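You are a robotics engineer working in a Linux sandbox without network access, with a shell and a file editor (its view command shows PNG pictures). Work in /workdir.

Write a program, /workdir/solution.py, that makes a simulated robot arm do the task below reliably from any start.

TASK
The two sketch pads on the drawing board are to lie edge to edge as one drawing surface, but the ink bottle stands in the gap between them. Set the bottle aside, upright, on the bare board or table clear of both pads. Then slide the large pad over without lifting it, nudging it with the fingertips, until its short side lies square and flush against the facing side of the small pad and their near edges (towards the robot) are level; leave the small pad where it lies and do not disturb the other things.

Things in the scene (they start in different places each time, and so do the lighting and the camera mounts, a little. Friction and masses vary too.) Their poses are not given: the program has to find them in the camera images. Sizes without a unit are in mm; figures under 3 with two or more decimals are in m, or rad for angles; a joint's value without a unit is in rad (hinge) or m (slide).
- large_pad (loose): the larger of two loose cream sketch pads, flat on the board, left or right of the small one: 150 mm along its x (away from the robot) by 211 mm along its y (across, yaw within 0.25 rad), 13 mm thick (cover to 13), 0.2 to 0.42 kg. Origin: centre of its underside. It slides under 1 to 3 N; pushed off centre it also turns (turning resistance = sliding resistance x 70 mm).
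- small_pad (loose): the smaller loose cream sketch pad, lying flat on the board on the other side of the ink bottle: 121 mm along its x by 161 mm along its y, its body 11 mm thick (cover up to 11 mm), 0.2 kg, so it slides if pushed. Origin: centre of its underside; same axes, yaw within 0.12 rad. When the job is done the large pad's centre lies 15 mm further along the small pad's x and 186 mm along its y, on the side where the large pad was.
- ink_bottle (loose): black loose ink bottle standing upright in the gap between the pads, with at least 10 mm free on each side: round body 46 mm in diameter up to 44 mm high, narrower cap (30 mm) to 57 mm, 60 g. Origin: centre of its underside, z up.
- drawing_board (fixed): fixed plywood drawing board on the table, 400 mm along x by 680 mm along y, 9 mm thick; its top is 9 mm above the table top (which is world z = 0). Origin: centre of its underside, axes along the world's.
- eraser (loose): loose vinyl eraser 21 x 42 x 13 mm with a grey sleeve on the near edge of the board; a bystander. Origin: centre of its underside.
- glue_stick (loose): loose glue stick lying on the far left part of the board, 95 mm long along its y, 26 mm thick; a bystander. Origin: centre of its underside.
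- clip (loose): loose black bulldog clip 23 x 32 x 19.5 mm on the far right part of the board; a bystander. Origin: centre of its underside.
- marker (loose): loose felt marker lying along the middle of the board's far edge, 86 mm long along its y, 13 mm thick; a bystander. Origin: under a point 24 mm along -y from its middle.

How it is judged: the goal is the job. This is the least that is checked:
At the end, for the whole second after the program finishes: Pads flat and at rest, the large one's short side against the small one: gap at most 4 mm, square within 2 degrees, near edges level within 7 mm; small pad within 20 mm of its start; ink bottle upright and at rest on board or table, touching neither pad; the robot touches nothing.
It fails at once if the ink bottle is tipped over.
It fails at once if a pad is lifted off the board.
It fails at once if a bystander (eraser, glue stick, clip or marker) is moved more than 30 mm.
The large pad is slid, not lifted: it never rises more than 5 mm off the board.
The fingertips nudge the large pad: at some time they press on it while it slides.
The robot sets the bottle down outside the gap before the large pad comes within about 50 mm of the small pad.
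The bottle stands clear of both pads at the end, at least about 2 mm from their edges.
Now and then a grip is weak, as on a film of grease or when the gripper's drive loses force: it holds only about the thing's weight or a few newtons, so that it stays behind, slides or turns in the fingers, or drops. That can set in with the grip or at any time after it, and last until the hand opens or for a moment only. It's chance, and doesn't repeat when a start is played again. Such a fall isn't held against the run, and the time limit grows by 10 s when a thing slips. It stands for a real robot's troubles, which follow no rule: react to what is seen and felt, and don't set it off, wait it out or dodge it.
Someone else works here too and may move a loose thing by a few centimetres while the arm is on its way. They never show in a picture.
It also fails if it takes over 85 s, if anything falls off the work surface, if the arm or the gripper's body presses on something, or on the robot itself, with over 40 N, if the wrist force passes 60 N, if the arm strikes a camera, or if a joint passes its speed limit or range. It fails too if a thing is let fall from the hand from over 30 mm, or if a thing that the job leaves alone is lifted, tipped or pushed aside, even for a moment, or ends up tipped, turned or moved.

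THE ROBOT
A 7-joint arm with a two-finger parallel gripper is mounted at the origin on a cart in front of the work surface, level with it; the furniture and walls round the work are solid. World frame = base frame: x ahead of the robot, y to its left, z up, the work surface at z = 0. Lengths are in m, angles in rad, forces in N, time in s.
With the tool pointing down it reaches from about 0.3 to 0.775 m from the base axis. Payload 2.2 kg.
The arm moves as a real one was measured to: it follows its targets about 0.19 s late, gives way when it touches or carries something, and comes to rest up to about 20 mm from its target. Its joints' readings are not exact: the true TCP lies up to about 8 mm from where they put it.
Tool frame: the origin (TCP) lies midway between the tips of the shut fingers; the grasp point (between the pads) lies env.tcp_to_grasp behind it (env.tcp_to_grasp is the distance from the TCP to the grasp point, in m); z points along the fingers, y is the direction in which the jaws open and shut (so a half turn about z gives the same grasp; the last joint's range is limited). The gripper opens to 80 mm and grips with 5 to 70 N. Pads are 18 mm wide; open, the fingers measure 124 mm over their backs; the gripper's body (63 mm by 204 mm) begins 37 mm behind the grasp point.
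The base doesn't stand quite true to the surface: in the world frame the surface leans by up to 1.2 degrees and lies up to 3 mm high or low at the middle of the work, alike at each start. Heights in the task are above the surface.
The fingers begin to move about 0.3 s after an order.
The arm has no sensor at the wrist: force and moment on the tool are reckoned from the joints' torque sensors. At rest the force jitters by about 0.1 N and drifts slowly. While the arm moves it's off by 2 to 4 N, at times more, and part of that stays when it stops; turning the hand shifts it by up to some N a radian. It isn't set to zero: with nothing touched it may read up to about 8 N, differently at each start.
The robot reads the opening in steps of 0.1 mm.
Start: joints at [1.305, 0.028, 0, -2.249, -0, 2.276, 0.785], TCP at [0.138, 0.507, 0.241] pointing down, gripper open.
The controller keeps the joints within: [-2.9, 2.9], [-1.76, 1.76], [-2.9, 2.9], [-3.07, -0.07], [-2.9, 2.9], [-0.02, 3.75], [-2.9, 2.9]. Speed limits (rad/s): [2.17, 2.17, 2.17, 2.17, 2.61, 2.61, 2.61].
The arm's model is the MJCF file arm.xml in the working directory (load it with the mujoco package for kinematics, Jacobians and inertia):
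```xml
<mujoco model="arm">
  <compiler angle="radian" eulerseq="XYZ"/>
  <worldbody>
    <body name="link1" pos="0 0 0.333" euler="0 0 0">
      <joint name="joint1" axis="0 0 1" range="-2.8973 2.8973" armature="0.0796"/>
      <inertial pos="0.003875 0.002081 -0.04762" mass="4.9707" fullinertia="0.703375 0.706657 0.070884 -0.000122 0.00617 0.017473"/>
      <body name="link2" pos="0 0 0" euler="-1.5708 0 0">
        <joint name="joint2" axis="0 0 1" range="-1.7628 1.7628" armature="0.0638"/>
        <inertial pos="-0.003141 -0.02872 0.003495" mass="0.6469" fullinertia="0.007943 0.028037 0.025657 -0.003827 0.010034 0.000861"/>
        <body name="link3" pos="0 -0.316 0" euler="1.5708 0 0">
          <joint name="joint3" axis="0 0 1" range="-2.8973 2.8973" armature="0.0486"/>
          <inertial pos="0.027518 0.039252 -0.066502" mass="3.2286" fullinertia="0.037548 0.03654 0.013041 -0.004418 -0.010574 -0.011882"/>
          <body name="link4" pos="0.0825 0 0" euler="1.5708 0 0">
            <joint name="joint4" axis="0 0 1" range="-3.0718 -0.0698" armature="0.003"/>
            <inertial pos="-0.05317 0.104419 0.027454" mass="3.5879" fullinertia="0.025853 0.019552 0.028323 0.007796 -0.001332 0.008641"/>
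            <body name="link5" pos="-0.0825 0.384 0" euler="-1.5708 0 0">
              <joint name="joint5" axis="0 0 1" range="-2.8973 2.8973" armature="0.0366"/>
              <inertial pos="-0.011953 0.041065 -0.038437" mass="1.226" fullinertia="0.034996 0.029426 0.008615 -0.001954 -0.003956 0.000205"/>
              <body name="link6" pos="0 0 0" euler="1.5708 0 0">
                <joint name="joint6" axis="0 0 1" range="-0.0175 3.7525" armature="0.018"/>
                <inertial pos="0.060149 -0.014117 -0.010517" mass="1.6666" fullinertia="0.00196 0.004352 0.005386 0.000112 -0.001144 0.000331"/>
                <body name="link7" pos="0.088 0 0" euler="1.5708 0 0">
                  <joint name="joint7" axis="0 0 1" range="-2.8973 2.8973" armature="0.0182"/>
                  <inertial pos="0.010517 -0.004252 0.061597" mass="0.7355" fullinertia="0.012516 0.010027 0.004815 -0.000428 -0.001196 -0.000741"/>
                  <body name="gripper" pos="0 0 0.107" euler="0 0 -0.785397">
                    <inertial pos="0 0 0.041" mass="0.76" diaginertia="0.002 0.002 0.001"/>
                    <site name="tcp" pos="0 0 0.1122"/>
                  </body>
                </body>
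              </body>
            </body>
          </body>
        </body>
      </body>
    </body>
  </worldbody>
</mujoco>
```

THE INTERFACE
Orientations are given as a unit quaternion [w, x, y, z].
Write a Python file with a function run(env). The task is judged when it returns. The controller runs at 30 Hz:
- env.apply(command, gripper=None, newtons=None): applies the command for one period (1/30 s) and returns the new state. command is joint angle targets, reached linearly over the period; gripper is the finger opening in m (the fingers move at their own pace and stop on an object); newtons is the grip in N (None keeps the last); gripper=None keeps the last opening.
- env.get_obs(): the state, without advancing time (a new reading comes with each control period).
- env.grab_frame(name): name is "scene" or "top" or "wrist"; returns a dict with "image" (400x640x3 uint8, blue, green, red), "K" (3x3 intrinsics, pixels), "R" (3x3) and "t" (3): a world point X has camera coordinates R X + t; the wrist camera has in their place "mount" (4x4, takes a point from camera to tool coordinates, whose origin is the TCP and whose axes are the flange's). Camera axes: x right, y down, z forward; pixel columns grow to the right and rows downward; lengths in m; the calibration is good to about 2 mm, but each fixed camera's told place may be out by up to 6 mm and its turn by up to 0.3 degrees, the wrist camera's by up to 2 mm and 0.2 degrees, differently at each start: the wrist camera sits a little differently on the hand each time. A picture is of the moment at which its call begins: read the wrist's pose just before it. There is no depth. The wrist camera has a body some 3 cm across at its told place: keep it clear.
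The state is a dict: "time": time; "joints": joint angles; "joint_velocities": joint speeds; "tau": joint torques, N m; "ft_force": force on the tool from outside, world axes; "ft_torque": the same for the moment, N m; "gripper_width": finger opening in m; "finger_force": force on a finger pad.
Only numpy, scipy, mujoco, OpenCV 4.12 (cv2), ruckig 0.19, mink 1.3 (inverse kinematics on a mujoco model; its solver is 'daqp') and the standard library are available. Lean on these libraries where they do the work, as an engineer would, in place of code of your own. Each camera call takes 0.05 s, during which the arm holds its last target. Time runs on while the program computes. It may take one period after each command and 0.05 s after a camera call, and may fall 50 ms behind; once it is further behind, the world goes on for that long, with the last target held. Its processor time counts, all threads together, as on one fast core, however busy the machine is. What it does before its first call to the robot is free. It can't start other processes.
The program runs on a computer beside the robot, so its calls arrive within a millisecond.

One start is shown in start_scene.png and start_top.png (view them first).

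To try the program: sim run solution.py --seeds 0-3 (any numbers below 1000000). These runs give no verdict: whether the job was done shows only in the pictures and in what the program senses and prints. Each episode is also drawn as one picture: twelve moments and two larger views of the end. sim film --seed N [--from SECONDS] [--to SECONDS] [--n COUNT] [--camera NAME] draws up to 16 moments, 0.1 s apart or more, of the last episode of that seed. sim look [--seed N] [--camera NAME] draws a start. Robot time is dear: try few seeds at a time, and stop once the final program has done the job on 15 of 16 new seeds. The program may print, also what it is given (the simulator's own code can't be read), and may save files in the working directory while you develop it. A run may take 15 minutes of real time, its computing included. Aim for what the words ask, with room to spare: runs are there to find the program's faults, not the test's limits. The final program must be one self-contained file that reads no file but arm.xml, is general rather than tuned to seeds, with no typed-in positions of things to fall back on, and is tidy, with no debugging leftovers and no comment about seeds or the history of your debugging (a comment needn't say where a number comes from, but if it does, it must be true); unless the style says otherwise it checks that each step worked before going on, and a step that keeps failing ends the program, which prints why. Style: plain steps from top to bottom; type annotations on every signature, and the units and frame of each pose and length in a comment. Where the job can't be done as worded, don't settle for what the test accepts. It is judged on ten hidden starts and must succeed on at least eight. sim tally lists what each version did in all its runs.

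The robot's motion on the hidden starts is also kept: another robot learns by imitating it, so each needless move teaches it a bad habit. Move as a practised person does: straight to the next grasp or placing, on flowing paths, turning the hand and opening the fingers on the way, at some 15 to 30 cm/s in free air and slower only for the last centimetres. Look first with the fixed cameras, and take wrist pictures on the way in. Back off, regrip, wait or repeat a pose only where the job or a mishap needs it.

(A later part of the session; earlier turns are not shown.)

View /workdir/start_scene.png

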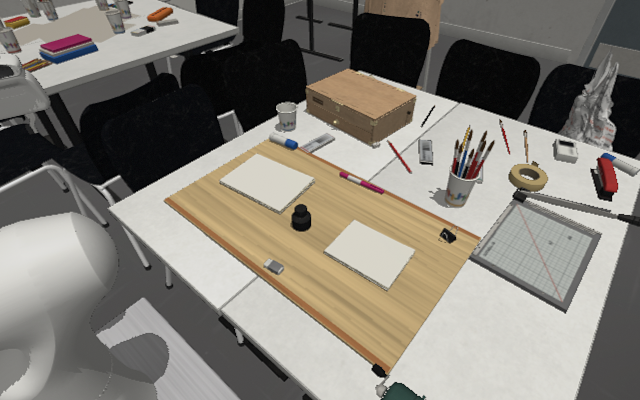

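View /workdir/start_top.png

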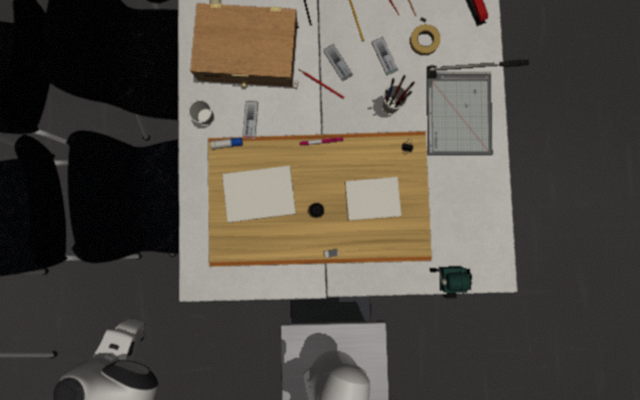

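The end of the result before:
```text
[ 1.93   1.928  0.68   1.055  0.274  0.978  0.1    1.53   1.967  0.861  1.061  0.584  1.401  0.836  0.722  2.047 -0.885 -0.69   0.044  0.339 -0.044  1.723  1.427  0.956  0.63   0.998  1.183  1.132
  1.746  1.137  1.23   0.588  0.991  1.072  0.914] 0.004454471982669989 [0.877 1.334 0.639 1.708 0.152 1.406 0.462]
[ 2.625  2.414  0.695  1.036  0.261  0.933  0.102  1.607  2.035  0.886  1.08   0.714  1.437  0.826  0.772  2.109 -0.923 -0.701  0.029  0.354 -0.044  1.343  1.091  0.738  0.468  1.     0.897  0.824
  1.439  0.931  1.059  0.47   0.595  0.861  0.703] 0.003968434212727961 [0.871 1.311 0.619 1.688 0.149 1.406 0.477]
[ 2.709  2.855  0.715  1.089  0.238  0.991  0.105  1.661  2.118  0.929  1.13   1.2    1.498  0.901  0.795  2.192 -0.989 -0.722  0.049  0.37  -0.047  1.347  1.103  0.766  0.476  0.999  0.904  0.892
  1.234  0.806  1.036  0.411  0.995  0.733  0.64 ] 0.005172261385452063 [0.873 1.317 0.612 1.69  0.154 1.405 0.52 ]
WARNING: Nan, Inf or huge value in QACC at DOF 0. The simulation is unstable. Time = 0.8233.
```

```bash
cd /workdir; python -c "
import cv2,numpy as np,pickle,glob
log,fr=pickle.load(open('data/tour.pkl','rb'))
o=[]
for i in (2,4,8):
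  im=fr[i*3][2]['image'];f=im.astype(np.float32);y=1-(f[...,0]+4)/((f[...,1]+f[...,2])/2+4)
  o.append(np.hstack([im,cv2.applyColorMap(np.clip((y+.1)*360,0,255).astype(np.uint8),cv2.COLORMAP_JET)]))
im=fr[12][2]['image'];o.append(np.hstack([cv2.resize(im[230:330,a:a+160],None,fx=4,fy=4,interpolation=0) for a in (150,430)]))
print(im[255:285,300]);print(im[262:292,460].T)
cv2.imwrite('m.png',np.vstack(o))"
```

View /workdir/m.png

```text
[[ 81 116 143]
 [ 82 119 144]
 [ 80 119 144]
 [ 72 102 122]
 [ 59  71  79]
 [ 57  74  81]
 [ 58  73  83]
 [ 61  78  85]
 [ 56  75  83]
 [ 59  76  85]
 [ 65  81  90]
 [ 64  84  95]
 [ 62  81  90]
 [ 65  84  92]
 [ 73  88  99]
 [ 66  87  96]
 [ 70  89 100]
 [ 85 104 115]
 [100 126 138]
 [ 86 107 120]
 [ 79  99 106]
 [115 138 149]
 [131 143 150]
 [135 147 152]
 [135 147 152]
 [136 146 152]
 [133 145 150]
 [133 146 152]
 [132 146 150]
 [134 145 152]]
[[ 81  79  78  78  61  54  58  58  56  63  59  63  64  65  63  68  72  73
   85 100  81  78 113 146 221 215 213 214 214 215]
 [119 118 117 114  83  70  73  74  75  81  76  80  84  83  83  89  89  93
  108 125 104  96 138 158 222 217 216 216 217 217]
 [143 143 143 140  91  80  82  84  83  86  89  89  93  90  93  97  98 102
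  119 142 115 105 146 161 216 212 211 212 212 212]]
```

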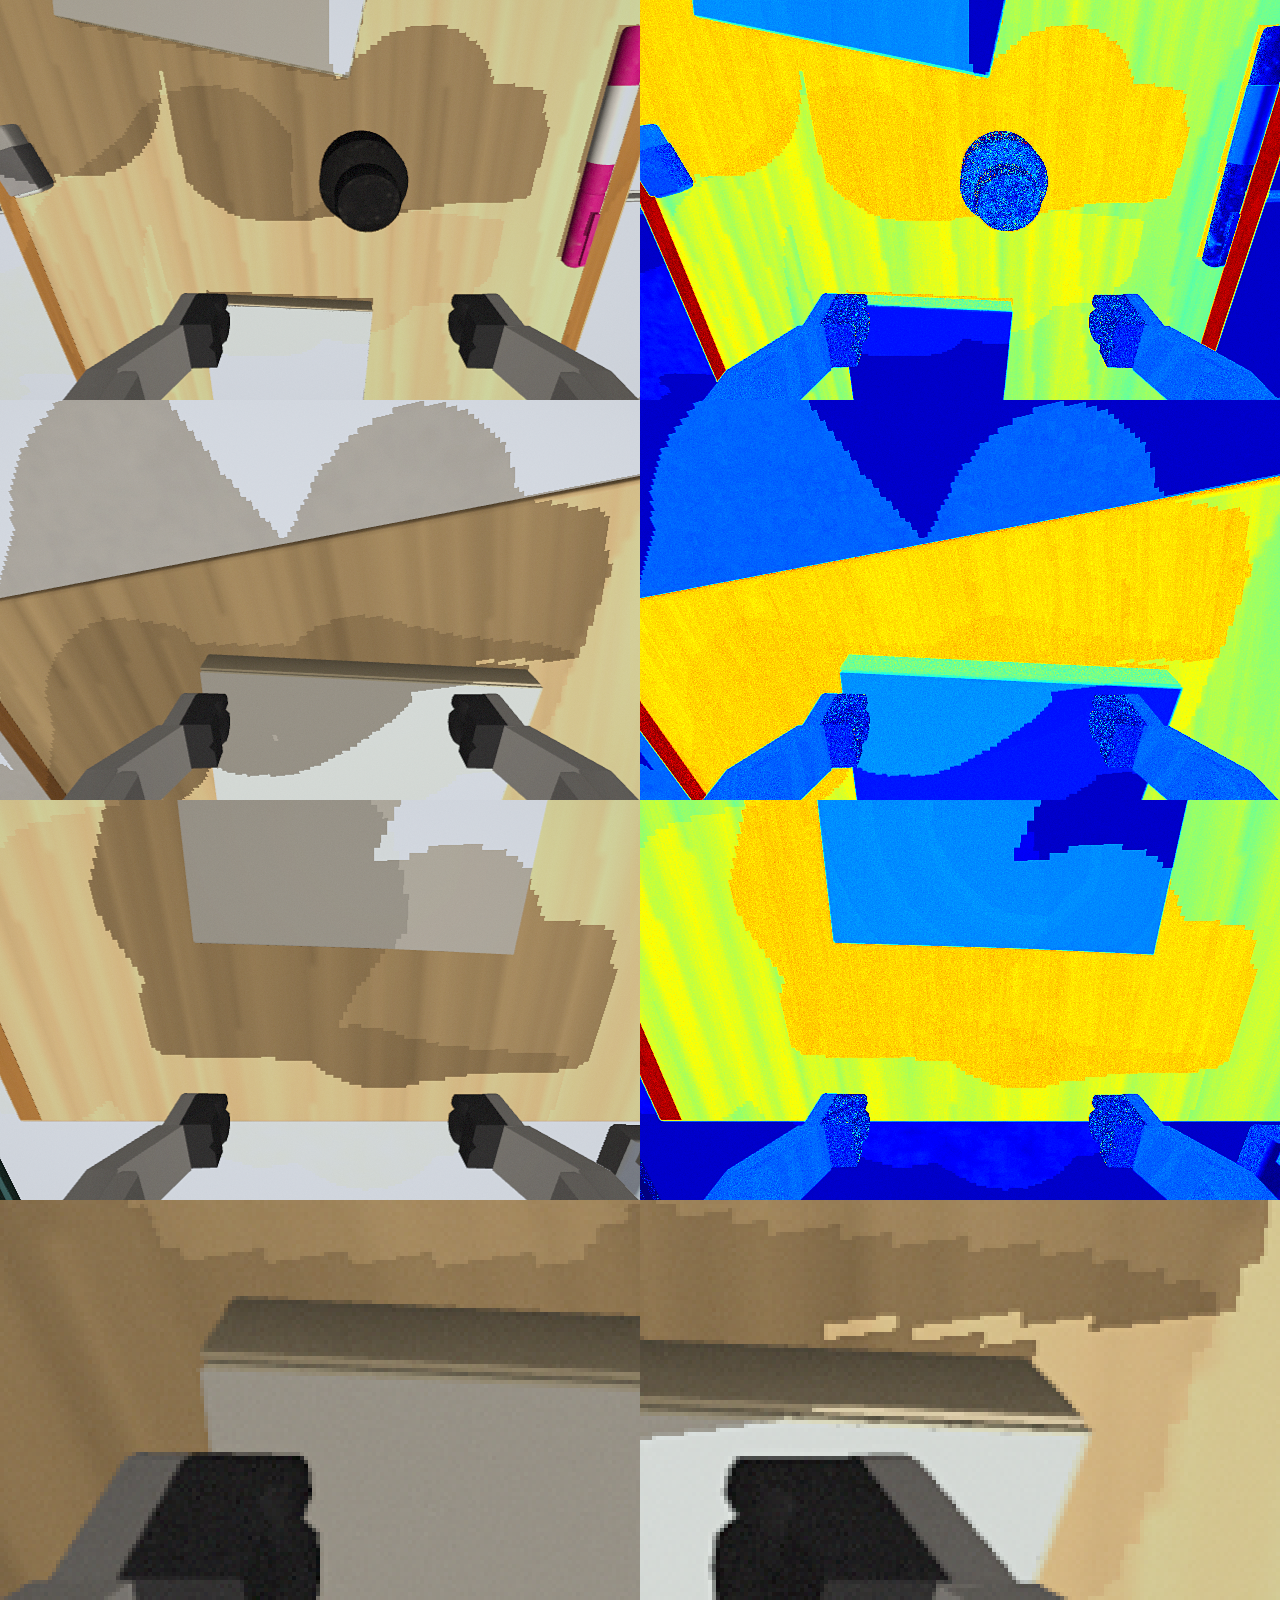

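```bash
cd /workdir; cat > solution.py <<'E'
"""Set the ink bottle aside, then nudge the large sketch pad flush against the small one.

Units: m, rad, s and N, unless a comment says px.
Frames, both with x ahead of the robot, y to its left and z up:
  map frame: the world as the top camera reports it;
  arm frame: the world as the joint readings, and so the wrist camera, report it.
The two differ by a centimetre or so; a pad seen by both cameras ties them together.
A planar pose is [x, y, yaw]. A hand pose is [x, y, z, yaw] of the TCP, fingers pointing down.
"""
from dataclasses import dataclass
from typing import Any

import cv2
import mink
import mujoco
import numpy as np
import ruckig
from scipy.optimize import least_squares, lsq_linear

Array = np.ndarray

# The things (m, each in its own frame).
BOARD_TOP = 0.009
LARGE = np.array([0.150, 0.211, 0.013])
SMALL = np.array([0.121, 0.161, 0.011])
COVER_INSET = 0.0005  # a pad's top sheet ends this far inside its sides
TURN_RADIUS = 0.070  # the large pad's turning resistance over its sliding resistance
BODY_RADIUS, BODY_HEIGHT = 0.023, 0.044
CAP_RADIUS, BOTTLE_HEIGHT = 0.015, 0.057

# The robot.
PERIOD, PICTURE_TIME, LAG = 1 / 30, 0.05, 0.19  # s
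OPEN = 0.080  # m between the fingers
FINGER_HALF_WIDTH = 0.009  # m along the tool's x
GRIP = 25.0  # N
# A model of the drives, fitted to a recording of the arm's free motion.
JOINT_STIFFNESS = np.diag([135.0, 85.0, 95.0, 30.0, 80.0, 58.0, 22.0])  # N m/rad
TOOL_STIFFNESS = np.diag([275.0] * 3 + [16.0] * 3)  # N/m, N m/rad
JOINT_FRICTION = np.array([1.55, 2.0, 0.87, 1.07, 0.6, 1.4, 0.83])  # N m

# The motion: heights in m above the board, speeds in m/s.
GRASP_HEIGHT = 0.020  # fingertips, on the bottle's body
CARRY_LIFT = 0.013  # the bottle's underside: so low that it stays upright if it drops
PUSH_HEIGHT = 0.0055  # fingertips, on the pad's side
CLEAR_HEIGHT = 0.075  # fingertips, over everything on the board
STANDOFF = 0.012  # m between the fingers and the pad as they come down
SNUG = 0.001  # m pushed past the reckoned touch, to close the seam
FREE_SPEED, CARRY_SPEED, PUSH_SPEED, TOUCH_SPEED = 0.28, 0.18, 0.09, 0.03

CELL = 0.003  # m per cell of a plan view


class StepFailed(Exception):
    """A step did not work, and trying again has not helped or cannot help."""


# ---------------------------------------------------------------- planar geometry

def turn(yaw: float) -> Array:
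    """The 2 x 2 rotation by yaw (rad)."""
    return np.array([[np.cos(yaw), -np.sin(yaw)], [np.sin(yaw), np.cos(yaw)]])


def compose(frame: Array, local: Array) -> Array:
    """The planar pose `local`, given in `frame`, in that frame's parent (m, rad)."""
    return np.r_[frame[:2] + turn(frame[2]) @ local[:2], frame[2] + local[2]]


def relative(frame: Array, pose: Array) -> Array:
    """The planar pose `pose` as seen from `frame`; both are given in one parent (m, rad)."""
    return np.r_[turn(-frame[2]) @ (pose[:2] - frame[:2]), pose[2] - frame[2]]


def planar(hand: Array) -> Array:
    """The planar part of a hand pose (m, rad, same frame)."""
    return hand[[0, 1, 3]]


def apart(a: Array, b: Array) -> float:
    """The horizontal distance (m) between two points or poses of one frame."""
    return float(np.linalg.norm(a[:2] - b[:2]))


def corners(pose: Array, size: Array) -> Array:
    """The corners, anticlockwise, of a rectangle of `size` (m) at `pose`, in the pose's frame."""
    signs = np.array([[1, -1], [1, 1], [-1, 1], [-1, -1]])
    return pose[:2] + (signs * size[:2] / 2) @ turn(pose[2]).T


def clearance(points: Array, pose: Array, size: Array) -> Array:
    """Distances (m) of points [..., 2] from a rectangle of `size` at `pose` in the same frame."""
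    outside = np.abs((points - pose[:2]) @ turn(pose[2])) - size[:2] / 2
    return np.linalg.norm(np.maximum(outside, 0), axis=-1)


def grid(centre: Array, reach: Array) -> Array:
    """Plan-view cells [rows, columns, 2] within `reach` (x, y in m) of `centre`, in its frame."""
    steps = [np.arange(-n, n + 1) * CELL for n in np.ceil(reach / CELL)]
    return centre[:2] + np.stack(np.meshgrid(*steps, indexing="ij"), axis=-1)


# ---------------------------------------------------------------- seeing

class View:
    """A picture and its camera. Points are in m: map frame (top) or arm frame (wrist)."""

    def __init__(self, frame: dict[str, Array], tool: Array, hand: Array) -> None:
        """`tool` (4 x 4) and `hand` are the TCP's pose as the picture was taken (arm frame)."""
        self.hand = hand
        self.intrinsics = np.asarray(frame["K"])
        if "mount" in frame:
            camera = tool @ frame["mount"]
            self.rotation, self.eye = camera[:3, :3].T, camera[:3, 3]
        else:
            self.rotation = np.asarray(frame["R"])
            self.eye = -self.rotation.T @ frame["t"]
        smooth = cv2.GaussianBlur(frame["image"].astype(np.float32), (3, 3), 0.6)
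        self.blue, green, red = cv2.split(smooth)
        brightness = (green + red) / 2
        # Wood is much yellower than paper, in light and in shadow alike.
        yellowness = 1 - (self.blue + 4) / (brightness + 4)
        sample = np.c_[yellowness[::8, ::8].ravel(), brightness[::8, ::8].ravel()]
        woody = sample[(sample[:, 0] > 0.22) & (sample[:, 1] > 60)]
        wood_yellowness, wood_brightness = np.median(woody if len(woody) else sample, axis=0)
        self.black = (brightness < 0.45 * wood_brightness) & (brightness - self.blue < 18)
        self.wood = ((yellowness > 0.6 * wood_yellowness) & ~self.black).astype(np.float32)

    def project(self, points: Array, z: float) -> Array:
        """The pixels [..., 2] of points [..., 2] at height z."""
        rays = np.concatenate([points, np.full_like(points[..., :1], z)], axis=-1) - self.eye
        scaled = rays @ (self.intrinsics @ self.rotation).T
        return scaled[..., :2] / np.maximum(scaled[..., 2:], 0.01)

    def unproject(self, pixels: Array, z: float) -> Array:
        """The points [..., 2] at height z that show at pixels [..., 2]."""
        rays = np.concatenate([pixels, np.ones_like(pixels[..., :1])], axis=-1)
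        rays = rays @ np.linalg.inv(self.intrinsics @ self.rotation).T
        return self.eye[:2] + rays[..., :2] * (z - self.eye[2]) / rays[..., 2:]


def read(image: Array, pixels: Array) -> Array:
    """An image's values at pixels [rows, columns, 2]; zero outside it."""
    return cv2.remap(image, pixels.astype(np.float32), None, cv2.INTER_LINEAR)


@dataclass
class Sighting:
    """A pad as one picture shows it, in that picture's frame."""
    pose: Array  # planar (m, rad)
    level: float  # z of the board under it (m)
    sides: Array  # which of its +x, +y, -x and -y edges were seen

    def fixed(self) -> bool:
        """Whether two edges at right angles pin the pose down."""
        return bool(self.sides[::2].any() and self.sides[1::2].any())


def edge_pixels(view: View, ends: Array, level: float, thickness: float, reach: float) -> Array:
    """Pixels where paper gives way to wood, within `reach` (m) of the edge between two `ends` (m)."""
    length = apart(*ends)
    along = (ends[1] - ends[0]) / length
    points = ends[0] + np.arange(0.004, length - 0.003, 0.002)[:, None] * along
    pixels = view.project(points, level + thickness)
    shown = np.all((pixels > 4) & (pixels < np.array(view.blue.shape[::-1]) - 5), axis=1)
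    if shown.sum() < 2:
        return np.empty((0, 2))
    points, pixels = points[shown], pixels[shown]
    normal = turn(np.pi / 2) @ (pixels[-1] - pixels[0]) / apart(pixels[-1], pixels[0])  # outwards
    beyond = view.project(points + reach * turn(-np.pi / 2) @ along, level + thickness)
    span = int(np.clip(np.median((beyond - pixels) @ normal), 3, 40))  # px
    side_face = np.maximum((view.project(points, level) - pixels) @ normal, 0)  # px
    lines = pixels[:, None] + np.arange(-span, span + 1)[:, None] * normal
    inner = read(view.blue, lines - normal)
    drop = inner - read(view.blue, lines + normal)
    valid = (drop > 0.1 * inner) & (read(view.wood, lines - 2 * normal) < 0.5)
    valid &= read(view.wood, lines + (side_face[:, None, None] + 2.5) * normal) > 0.5
    valid = valid[:, 1:-1] & (drop[:, 1:-1] > drop[:, :-2]) & (drop[:, 1:-1] >= drop[:, 2:])
    rows = np.flatnonzero(valid.any(axis=1))
    best = np.argmax(drop[:, 1:-1] * valid, axis=1)[rows] + 1
    before, peak, after = (drop[rows, best + i] for i in (-1, 0, 1))
    return lines[rows, best] + ((after - before) / (4 * peak - 2 * before - 2 * after))[:, None] * normal


def fit_pad(view: View, size: Array, guess: Array, level: float, reach: float = 0.008) -> Sighting:
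    """Fit a pad's outline within `reach` (m) of a planar pose `guess`, in the view's frame.

    From close by, the pad's known width also corrects `level`, the board's z (m).
    """
    start = np.r_[guess, level]
    close = view.eye[2] - level < 0.4
    doubt = np.array([0.01, 0.01, 0.05, 0.005 if close else 1e-5])  # m, m, rad, m
    noise = 0.0004 if close else 0.001  # m
    half = size[:2] / 2 - COVER_INSET
    state = start
    for width in (reach, 0.003):
        outline = corners(state[:3], 2 * half)
        found = [edge_pixels(view, outline[[i, (i + 1) % 4]], state[3], size[2], width) for i in range(4)]
        side = np.repeat(np.arange(4), [len(f) for f in found])
        pixels, normals = np.vstack(found), np.array([[1, 0], [0, 1], [-1, 0], [0, -1]])[side]

        def misfit(trial: Array) -> Array:
            local = (view.unproject(pixels, trial[3] + size[2]) - trial[:2]) @ turn(trial[2])
            off_edge = np.sum(local * normals, axis=1) - half[side % 2]
            return np.r_[off_edge / noise, (trial - start) / doubt]

        fit = least_squares(misfit, state, loss="soft_l1" if width == reach else "cauchy",
                            x_scale=doubt, ftol=1e-4, max_nfev=20)
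        state = fit.x
    support = np.bincount(side[np.abs(fit.fun[:-4]) < 2], minlength=4)
    return Sighting(state[:3], float(state[3]), support >= (5 if close else 15))


def search_pad(view: View, size: Array, guess: Array, level: float, reach: Array) -> Sighting:
    """Find a pad-sized hole in the wood within `reach` (x, y in m) of the planar pose `guess`."""
    margin = np.full(2, np.linalg.norm(size[:2]) / 2 + 0.012)
    wood = read(view.wood, view.project(grid(guess, reach + margin), level + size[2]))
    cells = grid(np.zeros(2), margin)
    best_score, best = -np.inf, guess
    for yaw in guess[2] + np.linspace(-0.3, 0.3, 13):
        distance = clearance(cells, np.array([0, 0, yaw]), size)
        inside, rim = distance == 0, (distance > 0) & (distance < 0.012)
        template = (rim / rim.sum() - 4 * inside / inside.sum()).astype(np.float32)
        scores = cv2.matchTemplate(wood, template, cv2.TM_CCORR)
        if scores.max() > best_score:
            cell = np.unravel_index(scores.argmax(), scores.shape) - (np.array(scores.shape) - 1) / 2
            best_score, best = scores.max(), np.r_[guess[:2] + cell * CELL, yaw]
    return fit_pad(view, size, best, level, 0.012)


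def find_pad(view: View, size: Array, guess: Array, level: float) -> Sighting | None:
    """Find a pad at its last planar pose `guess` (view's frame), or nearby if it has been moved."""
    seen = fit_pad(view, size, guess, level)
    if seen.sides.sum() >= 3:
        return seen
    moved = search_pad(view, size, guess, level, np.full(2, 0.07))
    if moved.sides.sum() >= 3:
        return moved
    return seen if seen.fixed() else None


def bottle_shape(view: View, place: Array, level: float) -> tuple[Array, float]:
    """Centroid and area (px) of an upright bottle at `place` on a board at z = level (m)."""
    angles = np.linspace(0, 2 * np.pi, 32, endpoint=False)
    circle = np.c_[np.cos(angles), np.sin(angles)]
    mask = np.zeros(view.blue.shape, np.uint8)
    for radius, heights in ((BODY_RADIUS, (0, BODY_HEIGHT)), (CAP_RADIUS, (BODY_HEIGHT, BOTTLE_HEIGHT))):
        rims = np.vstack([view.project(place + radius * circle, level + h) for h in heights])
        cv2.fillConvexPoly(mask, cv2.convexHull(np.int32(rims * 16)), 1, shift=4)
    moments = cv2.moments(mask, True)
    area = max(moments["m00"], 1.0)
    return np.array([moments["m10"], moments["m01"]]) / area, area


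def find_bottle(view: View, guess: Array, level: float, reach: float) -> Array | None:
    """The [x, y] (m, view's frame) of an upright bottle within `reach` (m) of `guess`."""
    black = cv2.morphologyEx(view.black.astype(np.uint8), cv2.MORPH_CLOSE, np.ones((3, 3)))
    _, _, stats, centroids = cv2.connectedComponentsWithStats(black)
    places = view.unproject(centroids, level + BOTTLE_HEIGHT / 2)
    distances = np.linalg.norm(places - guess, axis=1)
    areas = stats[:, cv2.CC_STAT_AREA]
    for blob in np.argsort(distances):
        if blob == 0 or distances[blob] > reach or areas[blob] < 100:
            continue
        place = places[blob]
        for _ in range(4):
            centroid, area = bottle_shape(view, place, level)
            place = place + places[blob] - view.unproject(centroid, level + BOTTLE_HEIGHT / 2)
        if 0.65 < areas[blob] / area < 1.2:
            return place
    return None


def bottle_hang(view: View) -> float:
    """How far (m) the held bottle's underside is below the fingertips, from a wrist picture."""
    front = compose(planar(view.hand), np.array([BODY_RADIUS, 0, 0]))[:2]
    depths = np.arange(0, 0.06, 0.0005)
    pixels = np.array([[view.project(front, view.hand[2] - depth) for depth in depths]])
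    return float(read(view.black.astype(np.float32), pixels).sum() * 0.0005)


# ---------------------------------------------------------------- moving

class Arm:
    """Leads the hand along smooth paths whose goal may change on the way. Arm frame throughout."""

    def __init__(self, env: Any) -> None:
        self.env = env
        model = mujoco.MjModel.from_xml_path("arm.xml")
        self.planned, self.measured = mink.Configuration(model), mink.Configuration(model)
        self.tool_task = mink.FrameTask("tcp", "site", position_cost=1.0, orientation_cost=0.5)
        self.elbow_task = mink.PostureTask(model, cost=[0, 0, 0.1, 0, 0, 0, 0])
        self.planner, self.path, self.motion = ruckig.Ruckig(4), ruckig.Trajectory(4), ruckig.InputParameter(4)
        self.sense(env.get_obs())
        self.planned.update(self.state["joints"])
        self.elbow_task.set_target(self.state["joints"])
        self.motion.current_position = self.hand
        self.motion.max_acceleration = [0.8, 0.8, 0.8, 4.0]  # m/s^2, rad/s^2
        self.motion.max_jerk = [6.0, 6.0, 6.0, 30.0]  # m/s^3, rad/s^3
        self.history = [np.r_[self.time, self.planned.q]]  # planned joint angles over time
        self.trim = np.zeros(7)  # summed tracking error (rad)
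        self.rubbing = np.zeros(7)  # the way each joint last turned, -1 to 1
        self.opening = OPEN
        self.looked = self.time
        self.aim(self.hand, FREE_SPEED)

    def sense(self, state: dict[str, Any]) -> None:
        """Take in a reading: the time (s), and the TCP as a 4 x 4 `tool` and as a hand pose."""
        self.state, self.time = state, float(state["time"])
        self.measured.update(state["joints"])
        self.tool = self.measured.get_transform_frame_to_world("tcp", "site").as_matrix()
        self.hand = np.r_[self.tool[:3, 3], np.arctan2(self.tool[1, 0], self.tool[0, 0])]

    @property
    def lead(self) -> Array:
        """The planned hand pose (m, rad), which the real hand reaches LAG later."""
        return np.array(self.motion.current_position)

    def aim(self, goal: Array, speed: float, vertical_speed: float = 0.18) -> None:
        """Head for the hand pose `goal`, straight as seen from above, at the speeds given (m/s)."""
        way = np.abs(goal - self.lead)
        seconds = max(np.hypot(*way[:2]) / speed, 1e-3)
        across = np.maximum(way[:2] / seconds, 0.25 * speed)
        self.motion.control_interface = ruckig.ControlInterface.Position
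        self.motion.per_dof_synchronization = [ruckig.Synchronization.Time] * 2 + [ruckig.Synchronization.No] * 2
        self.motion.max_velocity = [*across, vertical_speed, np.clip(1.5 * way[3] / seconds, 0.3, 1.4)]
        self.motion.target_position, self.motion.target_velocity = goal, np.zeros(4)

    def drive(self, velocity: Array) -> None:
        """Move the hand pose at `velocity` (m/s, rad/s)."""
        self.motion.control_interface = ruckig.ControlInterface.Velocity
        self.motion.target_velocity = velocity

    def tick(self, ahead: float = 0.0) -> None:
        """Follow the path for one period, commanding the point `ahead` (s) further along it."""
        until = self.time + PERIOD + ahead
        self.planner.calculate(self.motion, self.path)
        point = self.path.at_time(float(np.clip(until - self.history[-1][0], 0, 3 * PERIOD)))
        self.motion.current_position, self.motion.current_velocity, self.motion.current_acceleration = point
        down = mink.SO3.from_z_radians(self.lead[3]) @ mink.SO3.from_x_radians(np.pi)
        self.tool_task.set_target(mink.SE3.from_rotation_and_translation(down, self.lead[:3]))
        for _ in range(2):
            step = mink.solve_ik(self.planned, [self.tool_task, self.elbow_task], 1.0, "daqp", 1e-6)
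            self.planned.integrate_inplace(step, 1.0)
        joints = self.planned.q

        # The drives are soft: command past their friction, and sum up the error that remains.
        self.rubbing = np.clip(self.rubbing + (joints - self.history[-1][1:]) / 0.002, -1, 1)
        jacobian = self.planned.get_frame_jacobian("tcp", "site")
        stiffness = JOINT_STIFFNESS + jacobian.T @ TOOL_STIFFNESS @ jacobian
        friction = np.linalg.solve(stiffness, 0.9 * JOINT_FRICTION * self.rubbing)
        self.history = self.history[-15:] + [np.r_[until, joints]]
        times, *angles = np.transpose(self.history)
        error = np.array([np.interp(self.time - LAG, times, a) for a in angles]) - self.state["joints"]
        self.trim = np.clip(self.trim + 2.5 * PERIOD * error, -0.05, 0.05)
        self.sense(self.env.apply(joints + friction + self.trim + 0.3 * error, self.opening, GRIP))

    def wait(self, seconds: float) -> None:
        """Keep following the path for a time (s)."""
        for _ in range(round(seconds / PERIOD)):
            self.tick()

    def look(self, camera: str) -> View:
        """Take a picture without breaking the hand's stride."""
        self.tick(PICTURE_TIME / 2)
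        view = View(self.env.grab_frame(camera), self.tool, self.hand)
        self.sense(self.env.get_obs())
        self.looked = self.time
        return view

    def swoop(self, goal: Array, clear: float, slack: float) -> bool:
        """Aim along an arch to the hand pose `goal`; tell whether the path has got there.

        The fingertips stay at z = `clear` (m) or above until within `slack` (m) of over the goal.
        """
        distance = apart(self.lead, goal)
        target = goal.copy()
        if distance > slack:
            target[2] = clear + min(0.3 * distance, max(self.lead[2] - clear, 0.02))
            if self.lead[2] < clear - 0.02:
                target[[0, 1, 3]] = planar(self.lead)
        sinking = float(np.clip(5 * (self.lead[2] - goal[2]), 0.05, 0.15))
        if distance > 0.1:
            sinking = max(FREE_SPEED * (self.lead[2] - clear) / distance, 0.02)
        self.aim(target, FREE_SPEED, sinking if target[2] < self.lead[2] else 0.18)
        return bool(np.linalg.norm(self.lead[:3] - goal[:3]) < 0.001)


# ---------------------------------------------------------------- the layout

@dataclass
class Layout:
    """What is known of the things (m, rad)."""
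    large: Array  # planar pose, map frame
    small: Array  # planar pose, map frame
    bottle: Array  # [x, y], map frame
    cells: Array  # plan-view cells [rows, columns, 2] over the board, map frame
    room: Array  # each cell's distance from the bystanders and the board's rim
    shift: Array  # add to a planar pose in the map frame to get it in the arm frame
    level: float  # z of the board near the hand, arm frame

    @property
    def side(self) -> float:
        """+1 if the large pad lies to the left of the small one, else -1."""
        return float(np.sign(relative(self.small, self.large)[1]))

    @property
    def goal(self) -> Array:
        """The planar pose at which the large pad belongs (map frame)."""
        return compose(self.small, np.array([LARGE[0] - SMALL[0], self.side * (LARGE[1] + SMALL[1]), 0]) / 2)


def survey(arm: Arm) -> Layout:
    """Find the board, the pads and the bottle with the top camera."""
    view = arm.look("top")
    outlines, _ = cv2.findContours(view.wood.astype(np.uint8), cv2.RETR_EXTERNAL, cv2.CHAIN_APPROX_SIMPLE)
    if not outlines:
        raise StepFailed("the top camera does not show the board")
    middle = cv2.minAreaRect(max(outlines, key=cv2.contourArea))[0]  # px
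    board = np.r_[view.unproject(np.array(middle), BOARD_TOP), 0]  # planar pose, map frame
    large, small = (search_pad(view, size, board, BOARD_TOP, np.array([0.14, 0.28])) for size in (LARGE, SMALL))
    if min(large.sides.sum(), small.sides.sum()) < 3:
        raise StepFailed("the top camera does not show both pads")
    bottle = find_bottle(view, (large.pose[:2] + small.pose[:2]) / 2, BOARD_TOP, 0.15)
    if bottle is None:
        raise StepFailed("the top camera shows no bottle between the pads")
    cells = grid(board, np.array([0.22, 0.36]))
    free = read(view.wood, view.project(cells, BOARD_TOP)) > 0.5
    free |= np.minimum(clearance(cells, large.pose, LARGE), clearance(cells, small.pose, SMALL)) < 0.01
    free |= np.linalg.norm(cells - bottle, axis=-1) < BODY_RADIUS + 0.015
    room = cv2.distanceTransform(free.astype(np.uint8), cv2.DIST_L2, 5) * CELL
    return Layout(large.pose, small.pose, bottle, cells, room, np.zeros(3), BOARD_TOP)


def update_pads(view: View, layout: Layout) -> bool:
    """Bring the pads' poses up to date from a top picture; tell whether it showed both."""
    large = find_pad(view, LARGE, layout.large, BOARD_TOP)
    small = find_pad(view, SMALL, layout.small, BOARD_TOP)
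    if large:
        layout.large = large.pose
    if small:
        layout.small = small.pose
    return bool(large and small)


# ---------------------------------------------------------------- the bottle

def reach_for_bottle(arm: Arm, layout: Layout) -> None:
    """Bring the open fingers down round the bottle, guided by wrist pictures on the way in."""
    place = layout.bottle + layout.shift[:2]  # [x, y], arm frame
    left_pad, size = (layout.large, LARGE) if layout.side > 0 else (layout.small, SMALL)
    seen_at, deadline = -np.inf, arm.time + 8
    while arm.time < deadline:
        height = arm.hand[2] - layout.level
        sure = arm.time - seen_at < 1.5
        if apart(arm.hand, place) < 0.2 and arm.time - arm.looked > 0.15 and (height > 0.06 or not sure):
            view = arm.look("wrist")
            if apart(arm.hand, place) > 0.04:
                pad = find_pad(view, size, left_pad + layout.shift, layout.level)
                if pad and pad.sides.sum() >= 3:
                    layout.level = pad.level
                    if apart(pad.pose, left_pad) < 0.02:
                        layout.shift = pad.pose - left_pad
            found = find_bottle(view, place, layout.level, 0.09)
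            if found is not None:
                place, seen_at = found, arm.time
        goal = np.r_[place, layout.level + (GRASP_HEIGHT if sure else 0.12), np.pi / 2]
        if arm.swoop(goal, layout.level + CLEAR_HEIGHT, 0.012) and sure:
            return
        arm.tick()
    raise StepFailed("the wrist camera does not show the bottle standing upright")


def close_on_bottle(arm: Arm) -> bool:
    """Shut the fingers; tell whether they stopped on the bottle's body."""
    arm.opening = 0.0
    widths, deadline = [OPEN] * 3, arm.time + 2
    while arm.time < deadline:
        arm.tick()
        widths.append(arm.state["gripper_width"])
        if widths[-1] < OPEN - 0.01 and np.ptp(widths[-3:]) < 0.0003:
            break
    return abs(widths[-1] - 2 * BODY_RADIUS) < 0.004


def let_go(arm: Arm) -> None:
    """Open the fingers and wait until they are clear of the bottle."""
    arm.opening = OPEN
    deadline = arm.time + 2
    while arm.state["gripper_width"] < 2 * BODY_RADIUS + 0.012:
        if arm.time > deadline:
            raise StepFailed("the fingers do not open")
        arm.tick()


def choose_spot(layout: Layout) -> Array:
    """The nearest bare [x, y] (m, map frame) where the bottle is out of the pads' and hand's way."""
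    worked = LARGE[:2] + [0.12, 0.0]  # the large pad with room for the hand at its long sides
    sweep = np.min([clearance(layout.cells, pose, worked) for pose in np.linspace(layout.large, layout.goal, 4)], 0)
    spare = np.min([layout.room - 0.022, sweep - 0.015, clearance(layout.cells, layout.small, SMALL) - 0.045], 0)
    cost = np.linalg.norm(layout.cells - layout.bottle, axis=-1) + 30 * np.maximum(BODY_RADIUS - spare, 0)
    best = np.unravel_index(cost.argmin(), cost.shape)
    if spare[best] < BODY_RADIUS - 0.018:
        raise StepFailed("there is no bare spot for the bottle")
    return layout.cells[best]


def way_round(layout: Layout, here: Array, spot: Array) -> Array:
    """The [x, y] to head for so that the bottle gets to `spot` over bare board (m, map frame)."""
    swerves = np.outer(np.arange(0, 1.6, 0.04), [1, -1]).ravel()
    targets = np.array([here + turn(swerve) @ (spot - here) for swerve in swerves])
    lines = here + np.linspace(0, 0.85, 25)[:, None, None] * (targets - here)
    gaps = np.minimum(clearance(lines, layout.small, SMALL), clearance(lines, layout.large, LARGE))
    enough = min(BODY_RADIUS + 0.018, gaps[0, 0] - 0.001)
    return targets[np.argmax(gaps.min(axis=0) >= enough)]


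def carry_bottle(arm: Arm, layout: Layout, spot: Array) -> None:
    """Carry the bottle low to `spot` (m, map frame) and stand it there, or at once if it slips."""
    grasp = arm.lead  # hand pose, arm frame
    raised = grasp + [0, 0, CARRY_LIFT, 0]
    arm.aim(raised, CARRY_SPEED)
    hang, slip = bottle_hang(arm.look("wrist")), 0.0
    deadline = arm.time + 6
    while apart(arm.lead, spot + layout.shift[:2]) > 0.004 and arm.time < deadline:
        if arm.time - arm.looked > 0.15:
            slip = bottle_hang(arm.look("wrist")) - hang
        if abs(slip) > 0.005 or arm.state["gripper_width"] < 2 * BODY_RADIUS - 0.005:
            print("The bottle slipped: setting it down to grip it again.")
            break
        if arm.hand[2] > grasp[2] + 0.003:
            target = way_round(layout, arm.lead[:2] - layout.shift[:2], spot) + layout.shift[:2]
            arm.aim(np.r_[target, raised[2:]], CARRY_SPEED)
        arm.tick()

    # Lower until the board stops the hand, or the bottle must be standing on it.
    stop = arm.lead[:2] + 0.12 * np.array(arm.motion.current_velocity[:2])
    down = np.r_[stop, grasp[2] - 0.005 + np.clip(slip, 0, 0.005), grasp[3]]
    arm.aim(down, CARRY_SPEED, TOUCH_SPEED)
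    forces, deadline = [arm.state["ft_force"][2]], arm.time + 1.2
    while arm.time < deadline and arm.hand[2] > down[2] + 0.001:
        arm.tick()
        forces.append(arm.state["ft_force"][2])
        if arm.hand[2] < grasp[2] + 0.006 and min(forces[-2:]) > np.median(forces[:10]) + 3:
            break
    arm.aim(np.r_[stop, arm.hand[2], grasp[3]], CARRY_SPEED)


def set_bottle_aside(arm: Arm, layout: Layout) -> None:
    """Move the bottle from the gap to a bare spot, and see that it stands there."""
    for _ in range(4):
        reach_for_bottle(arm, layout)
        layout.bottle = arm.lead[:2] - layout.shift[:2]
        arm.opening = 0.0
        update_pads(arm.look("top"), layout)
        spot = choose_spot(layout)
        if close_on_bottle(arm):
            carry_bottle(arm, layout, spot)
        let_go(arm)
        standing = find_bottle(arm.look("wrist"), arm.hand[:2], layout.level, 0.09)
        layout.bottle = (arm.hand[:2] if standing is None else standing) - layout.shift[:2]
        if standing is not None and apart(layout.bottle, spot) < 0.015:
            return
    raise StepFailed("the bottle could not be carried out of the gap in four tries")


# ---------------------------------------------------------------- the large pad

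@dataclass
class Push:
    """A push with both open fingertips on one side of the large pad."""
    heading: float  # direction of the push in the pad's frame (rad)
    offset: float  # the hand's place along that side, to the left of its middle (m)
    closing: bool  # towards the small pad, rather than across to line the pads up

    @property
    def depth(self) -> float:
        """From the pushed side to the pad's centre (m)."""
        return float(LARGE[1 if self.closing else 0] / 2)

    def hand(self, gap: float) -> Array:
        """The hand's planar pose in the pad's frame, with `gap` (m) between fingers and pad."""
        behind = np.array([-self.depth - FINGER_HALF_WIDTH - gap, self.offset])
        return np.r_[turn(self.heading) @ behind, np.pi / 2 if self.closing else 0.0]

    def errors(self, pad: Array, goal: Array) -> Array:
        """[way left to go (m), drift to the left (m), yaw (rad)] of planar pose `pad` from `goal`."""
        off = relative(goal, pad)
        along, left = turn(-self.heading) @ off[:2]
        return np.array([SNUG - along, left, off[2]] if self.closing else [-along, 0.0, off[2]])


def plan_curve(push: Push, errors: Array, boldness: float) -> tuple[float, float, float]:
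    """The gentlest curve that cancels `errors` (see Push.errors) with both fingertips on the pad.

    A force of slope s (sideways over forward), centred p to the left on the pushed side, makes the
    pad drift by s and turn by -(depth s + p) / TURN_RADIUS^2 per metre. Friction bounds s and the
    fingers' spread bounds p; `boldness` is the share of those bounds to use.
    Returns the curve's first drift (m/m), its first curvature (rad/m) and its cost.
    """
    count = 8
    length = max(errors[0] - 0.01, 0.02)  # m: be lined up a little before arriving
    step = length / count
    drift = np.c_[0.45 * np.eye(count), np.zeros((count, count))]
    centre = np.c_[np.zeros((count, count)), 0.045 * np.eye(count)]
    bend, bias = -(push.depth * drift + centre) / TURN_RADIUS**2, -push.offset / TURN_RADIUS**2
    to_go = length - step * (np.arange(count) + 0.5)
    effect = step * np.array([drift.sum(axis=0) + to_go @ bend, bend.sum(axis=0)])
    unsteered = np.array([errors[1] + errors[2] * length + bias * length**2 / 2, errors[2] + bias * length])
    tolerance = np.array([0.001, 0.005] if push.closing else [0.02, 0.02])  # m, rad
    best = lsq_linear(np.r_[effect / tolerance[:, None], np.eye(2 * count) / np.sqrt(count)],
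                      np.r_[-unsteered / tolerance, np.zeros(2 * count)], (-boldness, boldness), "bvls")
    return float(drift[0] @ best.x), float(bend[0] @ best.x + bias), float(best.cost)


def choose_push(layout: Layout) -> Push:
    """One curved push to the goal if there is one, else first a push across to line the pads up."""
    pushes = [Push(-layout.side * np.pi / 2, offset, True) for offset in np.linspace(-0.015, 0.015, 5)]
    costs = [plan_curve(push, push.errors(layout.large, layout.goal), 0.8)[2] for push in pushes]
    off = relative(layout.goal, layout.large)
    if abs(off[0]) < 0.004 or (min(costs) < 3 and abs(off[1]) > 0.02):
        return pushes[int(np.argmin(costs))]
    return Push(0.0 if off[0] < 0 else np.pi, 0.0, False)


def reach_behind_pad(arm: Arm, layout: Layout) -> Push:
    """Bring the fingertips down beside the large pad, looking on the way; return the push to make."""
    push, chosen_for = choose_push(layout), relative(layout.goal, layout.large)
    pad = layout.large + layout.shift  # planar pose, arm frame
    seen_at, deadline = -np.inf, arm.time + 8
    camera = "top"
    while arm.time < deadline:
        x, y, yaw = compose(pad, push.hand(STANDOFF))
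        if apart(arm.hand, np.array([x, y])) < 0.16 and arm.time - arm.looked > 0.12:
            view = arm.look(camera)
            if camera == "top":
                update_pads(view, layout)
                if apart(relative(layout.goal, layout.large), chosen_for) > 0.008:
                    push, chosen_for = choose_push(layout), relative(layout.goal, layout.large)
                    pad, seen_at = layout.large + layout.shift, -np.inf
            else:
                seen = find_pad(view, LARGE, pad, layout.level)
                if seen and seen.sides.sum() >= 3:
                    pad, layout.level, seen_at = seen.pose, seen.level, arm.time
                    if apart(pad, layout.large + layout.shift) > 0.015:
                        layout.large = pad - layout.shift
            camera = "wrist" if camera == "top" else "top"
        sure = arm.time - seen_at < 2
        goal = np.array([x, y, layout.level + (PUSH_HEIGHT if sure else 0.1), yaw])
        if arm.swoop(goal, layout.level + CLEAR_HEIGHT, 0.03 if arm.lead[2] > layout.level + 0.04 else 0.008) and sure:
            layout.shift = pad - layout.large
            return push
        arm.tick()
    raise StepFailed("the wrist camera does not show the large pad")


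def watch_slide(view: View, camera: str, layout: Layout, held: Array) -> Array:
    """Use a picture taken in mid-push; `held` and the result are the pad's planar pose in the hand's."""
    pad = compose(planar(view.hand), held)  # arm frame
    if camera == "wrist":
        seen = fit_pad(view, LARGE, pad, layout.level)
        if seen.sides.sum() >= 3:
            layout.level += 0.5 * (seen.level - layout.level)
        if seen.sides.any():
            return held + 0.7 * (relative(planar(view.hand), seen.pose) - held)
    else:
        seen = fit_pad(view, LARGE, pad - layout.shift, BOARD_TOP)
        if seen.fixed():
            layout.shift += 0.4 * (pad - seen.pose - layout.shift)
        small = find_pad(view, SMALL, layout.small, BOARD_TOP)
        if small and apart(small.pose, layout.small) > 0.004 and apart(seen.pose, layout.goal) > 0.02:
            layout.small = small.pose
    return held


def slide_pad(arm: Arm, layout: Layout, push: Push) -> None:
    """Push the pad along its curve, steering by both cameras in turn, and ease it into place."""
    start = arm.lead  # hand pose, arm frame
    square = relative(push.hand(0.0), np.zeros(3))  # the pad's planar pose in the hand's, on both tips
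    held, camera, deadline = square, "wrist", arm.time + 10
    while True:
        if apart(arm.hand, start) > STANDOFF + 0.003 and arm.time - arm.looked > 0.09:
            held = watch_slide(arm.look(camera), camera, layout, held)
            camera = "wrist" if camera == "top" else "top"
        pad = compose(planar(arm.lead), held)  # arm frame
        errors = push.errors(pad - layout.shift, layout.goal)
        forward = turn(pad[2] + push.heading)
        height = layout.level + PUSH_HEIGHT
        if abs(held[2] - square[2]) > 0.15 or apart(held, square) > 0.025 or arm.time > deadline:
            print("The pad got away from the fingertips: taking a new stance.")
            end = arm.lead
            break
        if errors[0] < 0.004:
            end = np.r_[arm.lead[:2] + forward[:, 0] * errors[0], height, arm.lead[3]]
            break
        drift, curvature, speed = 0.0, 0.0, 0.05
        if apart(arm.lead, start) > STANDOFF:
            drift, curvature, _ = plan_curve(push, errors, 1.0)
            speed = PUSH_SPEED
        speed = min(speed, 0.012 + 1.5 * errors[0])
        swing = turn(np.pi / 2) @ (arm.lead[:2] - pad[:2])
        velocity = speed * (forward @ [1.0, drift] + curvature * swing)
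        arm.drive(np.r_[velocity, 4 * (height - arm.lead[2]), speed * curvature])
        arm.tick()

    arm.aim(end, TOUCH_SPEED)
    deadline = arm.time + 1
    while (end[:2] - arm.hand[:2]) @ forward[:, 0] > 0.0004 and arm.time < deadline:
        arm.tick()
    layout.large = compose(planar(arm.hand), held) - layout.shift


def withdraw(arm: Arm, layout: Layout, push: Push) -> None:
    """Take the fingertips back off the pad and up, which also uncovers it for the top camera."""
    start = arm.lead  # hand pose, arm frame
    back = -turn(layout.large[2] + push.heading)[:, 0] * (0.09 if push.closing else 0.02)
    arm.aim(start + np.r_[back, 0, 0], CARRY_SPEED)
    while apart(arm.lead, start) < 0.002:
        arm.tick()
    end = np.r_[start[:2] + back, layout.level + CLEAR_HEIGHT, start[3]]
    arm.aim(end, CARRY_SPEED)
    while np.linalg.norm(arm.lead - end) > 0.001:
        arm.tick()


def pads_joined(layout: Layout) -> bool:
    """Whether the near edges are level (m), the seam is shut (m) and the pads are square (rad)."""
    level, gap, yaw = relative(layout.goal, layout.large) * [1, layout.side, 1]
    return bool(abs(level) < 0.0045 and gap + abs(yaw) * SMALL[0] / 2 < 0.003 and abs(yaw) < np.radians(1.3))


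def join_pads(arm: Arm, layout: Layout) -> None:
    """Push the large pad home, and see that it lies there."""
    for _ in range(5):
        push = reach_behind_pad(arm, layout)
        slide_pad(arm, layout, push)
        withdraw(arm, layout, push)
        if update_pads(arm.look("top"), layout) and pads_joined(layout):
            return
    raise StepFailed("the pads do not lie flush after five pushes")


def run(env: Any) -> None:
    """Do the job, or say why it could not be done."""
    cv2.setNumThreads(1)
    arm = Arm(env)
    try:
        layout = survey(arm)
        set_bottle_aside(arm, layout)
        join_pads(arm, layout)
        print("Done: the bottle stands aside and the pads lie edge to edge.")
    except StepFailed as failure:
        print(f"Stopped: {failure}.")
    arm.drive(np.zeros(4))
    arm.wait(LAG)
E
cat > t3.py <<'E'
import pickle,glob,time,numpy as np,cv2,solution as S,surro
from plot import plot
np.set_printoptions(precision=4,suppress=True,linewidth=200);cv2.setNumThreads(1)
log,fr=pickle.load(open('data/tour.pkl','rb'))
class Env:
    def __init__(s,k=1,f=None):
        p=np.load('data/p2.npy');p[7:14]*=k;s.s=surro.Sim(p,fr[0][1]['joints']);s.f=f
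    def get_obs(s):return dict(time=s.s.d.time,joints=s.s.d.qpos.copy())
    def apply(s,q,g,n):s.s.step(q,1/30);return s.get_obs()
    def grab_frame(s,n):s.s.step(s.s.C[-1],.05);return s.f or fr[1][2]
if __name__=='__main__':
  for f in glob.glob('data/probe*')+[None]:
    a=S.Arm(Env(f=f and pickle.load(open(f,'rb'))['top']));t=time.time();L=S.survey(a);print(L.large,L.small,L.bottle,time.time()-t);t=time.time();print(S.choose_spot(L),S.choose_push(L),time.time()-t)
  for n,o,f in fr:
    if n=='scene':continue
    a.sense(o);t=time.time();v=S.View(f,a.tool,a.hand);print(n,a.hand,round(time.time()-t,3))
    for sz,g in((S.LARGE,L.large),(S.SMALL,L.small)):
        t=time.time();print('   ',S.find_pad(v,sz,g,.009),round(time.time()-t,3))
    t=time.time();print('   ',S.find_bottle(v,L.bottle,.009,.09),round(time.time()-t,3))
  rows=[]
  for k in (.7,1,1.3):
    a=S.Arm(Env(k));R=[]
    def rec():a.tick();R.append(np.r_[a.time,a.lead,a.hand])
    for g in ([.58,.04,.03,1.57],[.55,.33,.015,1.37]):
        while not a.swoop(np.array(g),.084,.012):
            rec()
            if a.time-a.looked>.15 and S.apart(a.hand,np.array(g))<.2:a.look('top')
        if g[1]<.1:
            for i in range(20):rec()
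    for i in range(60):
        a.drive(np.array([.04*np.cos(i/15),-.06,0,.2*np.cos(i/20)]));rec()
        if a.time-a.looked>.09:a.look('top')
    R=np.array(R);E=R[:,5:]-np.array([np.interp(R[:,0]-.19,R[:,0],R[:,i]) for i in range(1,5)]).T
    if k==.7:t=R[:,0];rows+=[('p',R[:,5:8]),('v',np.gradient(R[:,5:8],t,axis=0))]
    rows.append((str(k),np.array([np.interp(t,R[:,0],e) for e in (E*[1e3,1e3,1e3,57]).T]).T))
  plot(t,rows)
E
python t3.py
```

View /workdir/p.png

```text
Traceback (most recent call last):
  File "/workdir/t3.py", line 13, in <module>
    a=S.Arm(Env(f=f and pickle.load(open(f,'rb'))['top']));t=time.time();L=S.survey(a);print(L.large,L.small,L.bottle,time.time()-t);t=time.time();print(S.choose_spot(L),S.choose_push(L),time.time()-t)
                                                                           ~~~~~~~~^^^
  File "/workdir/solution.py", line 425, in survey
    raise StepFailed("the top camera shows no bottle between the pads")
solution.StepFailed: the top camera shows no bottle between the pads
```

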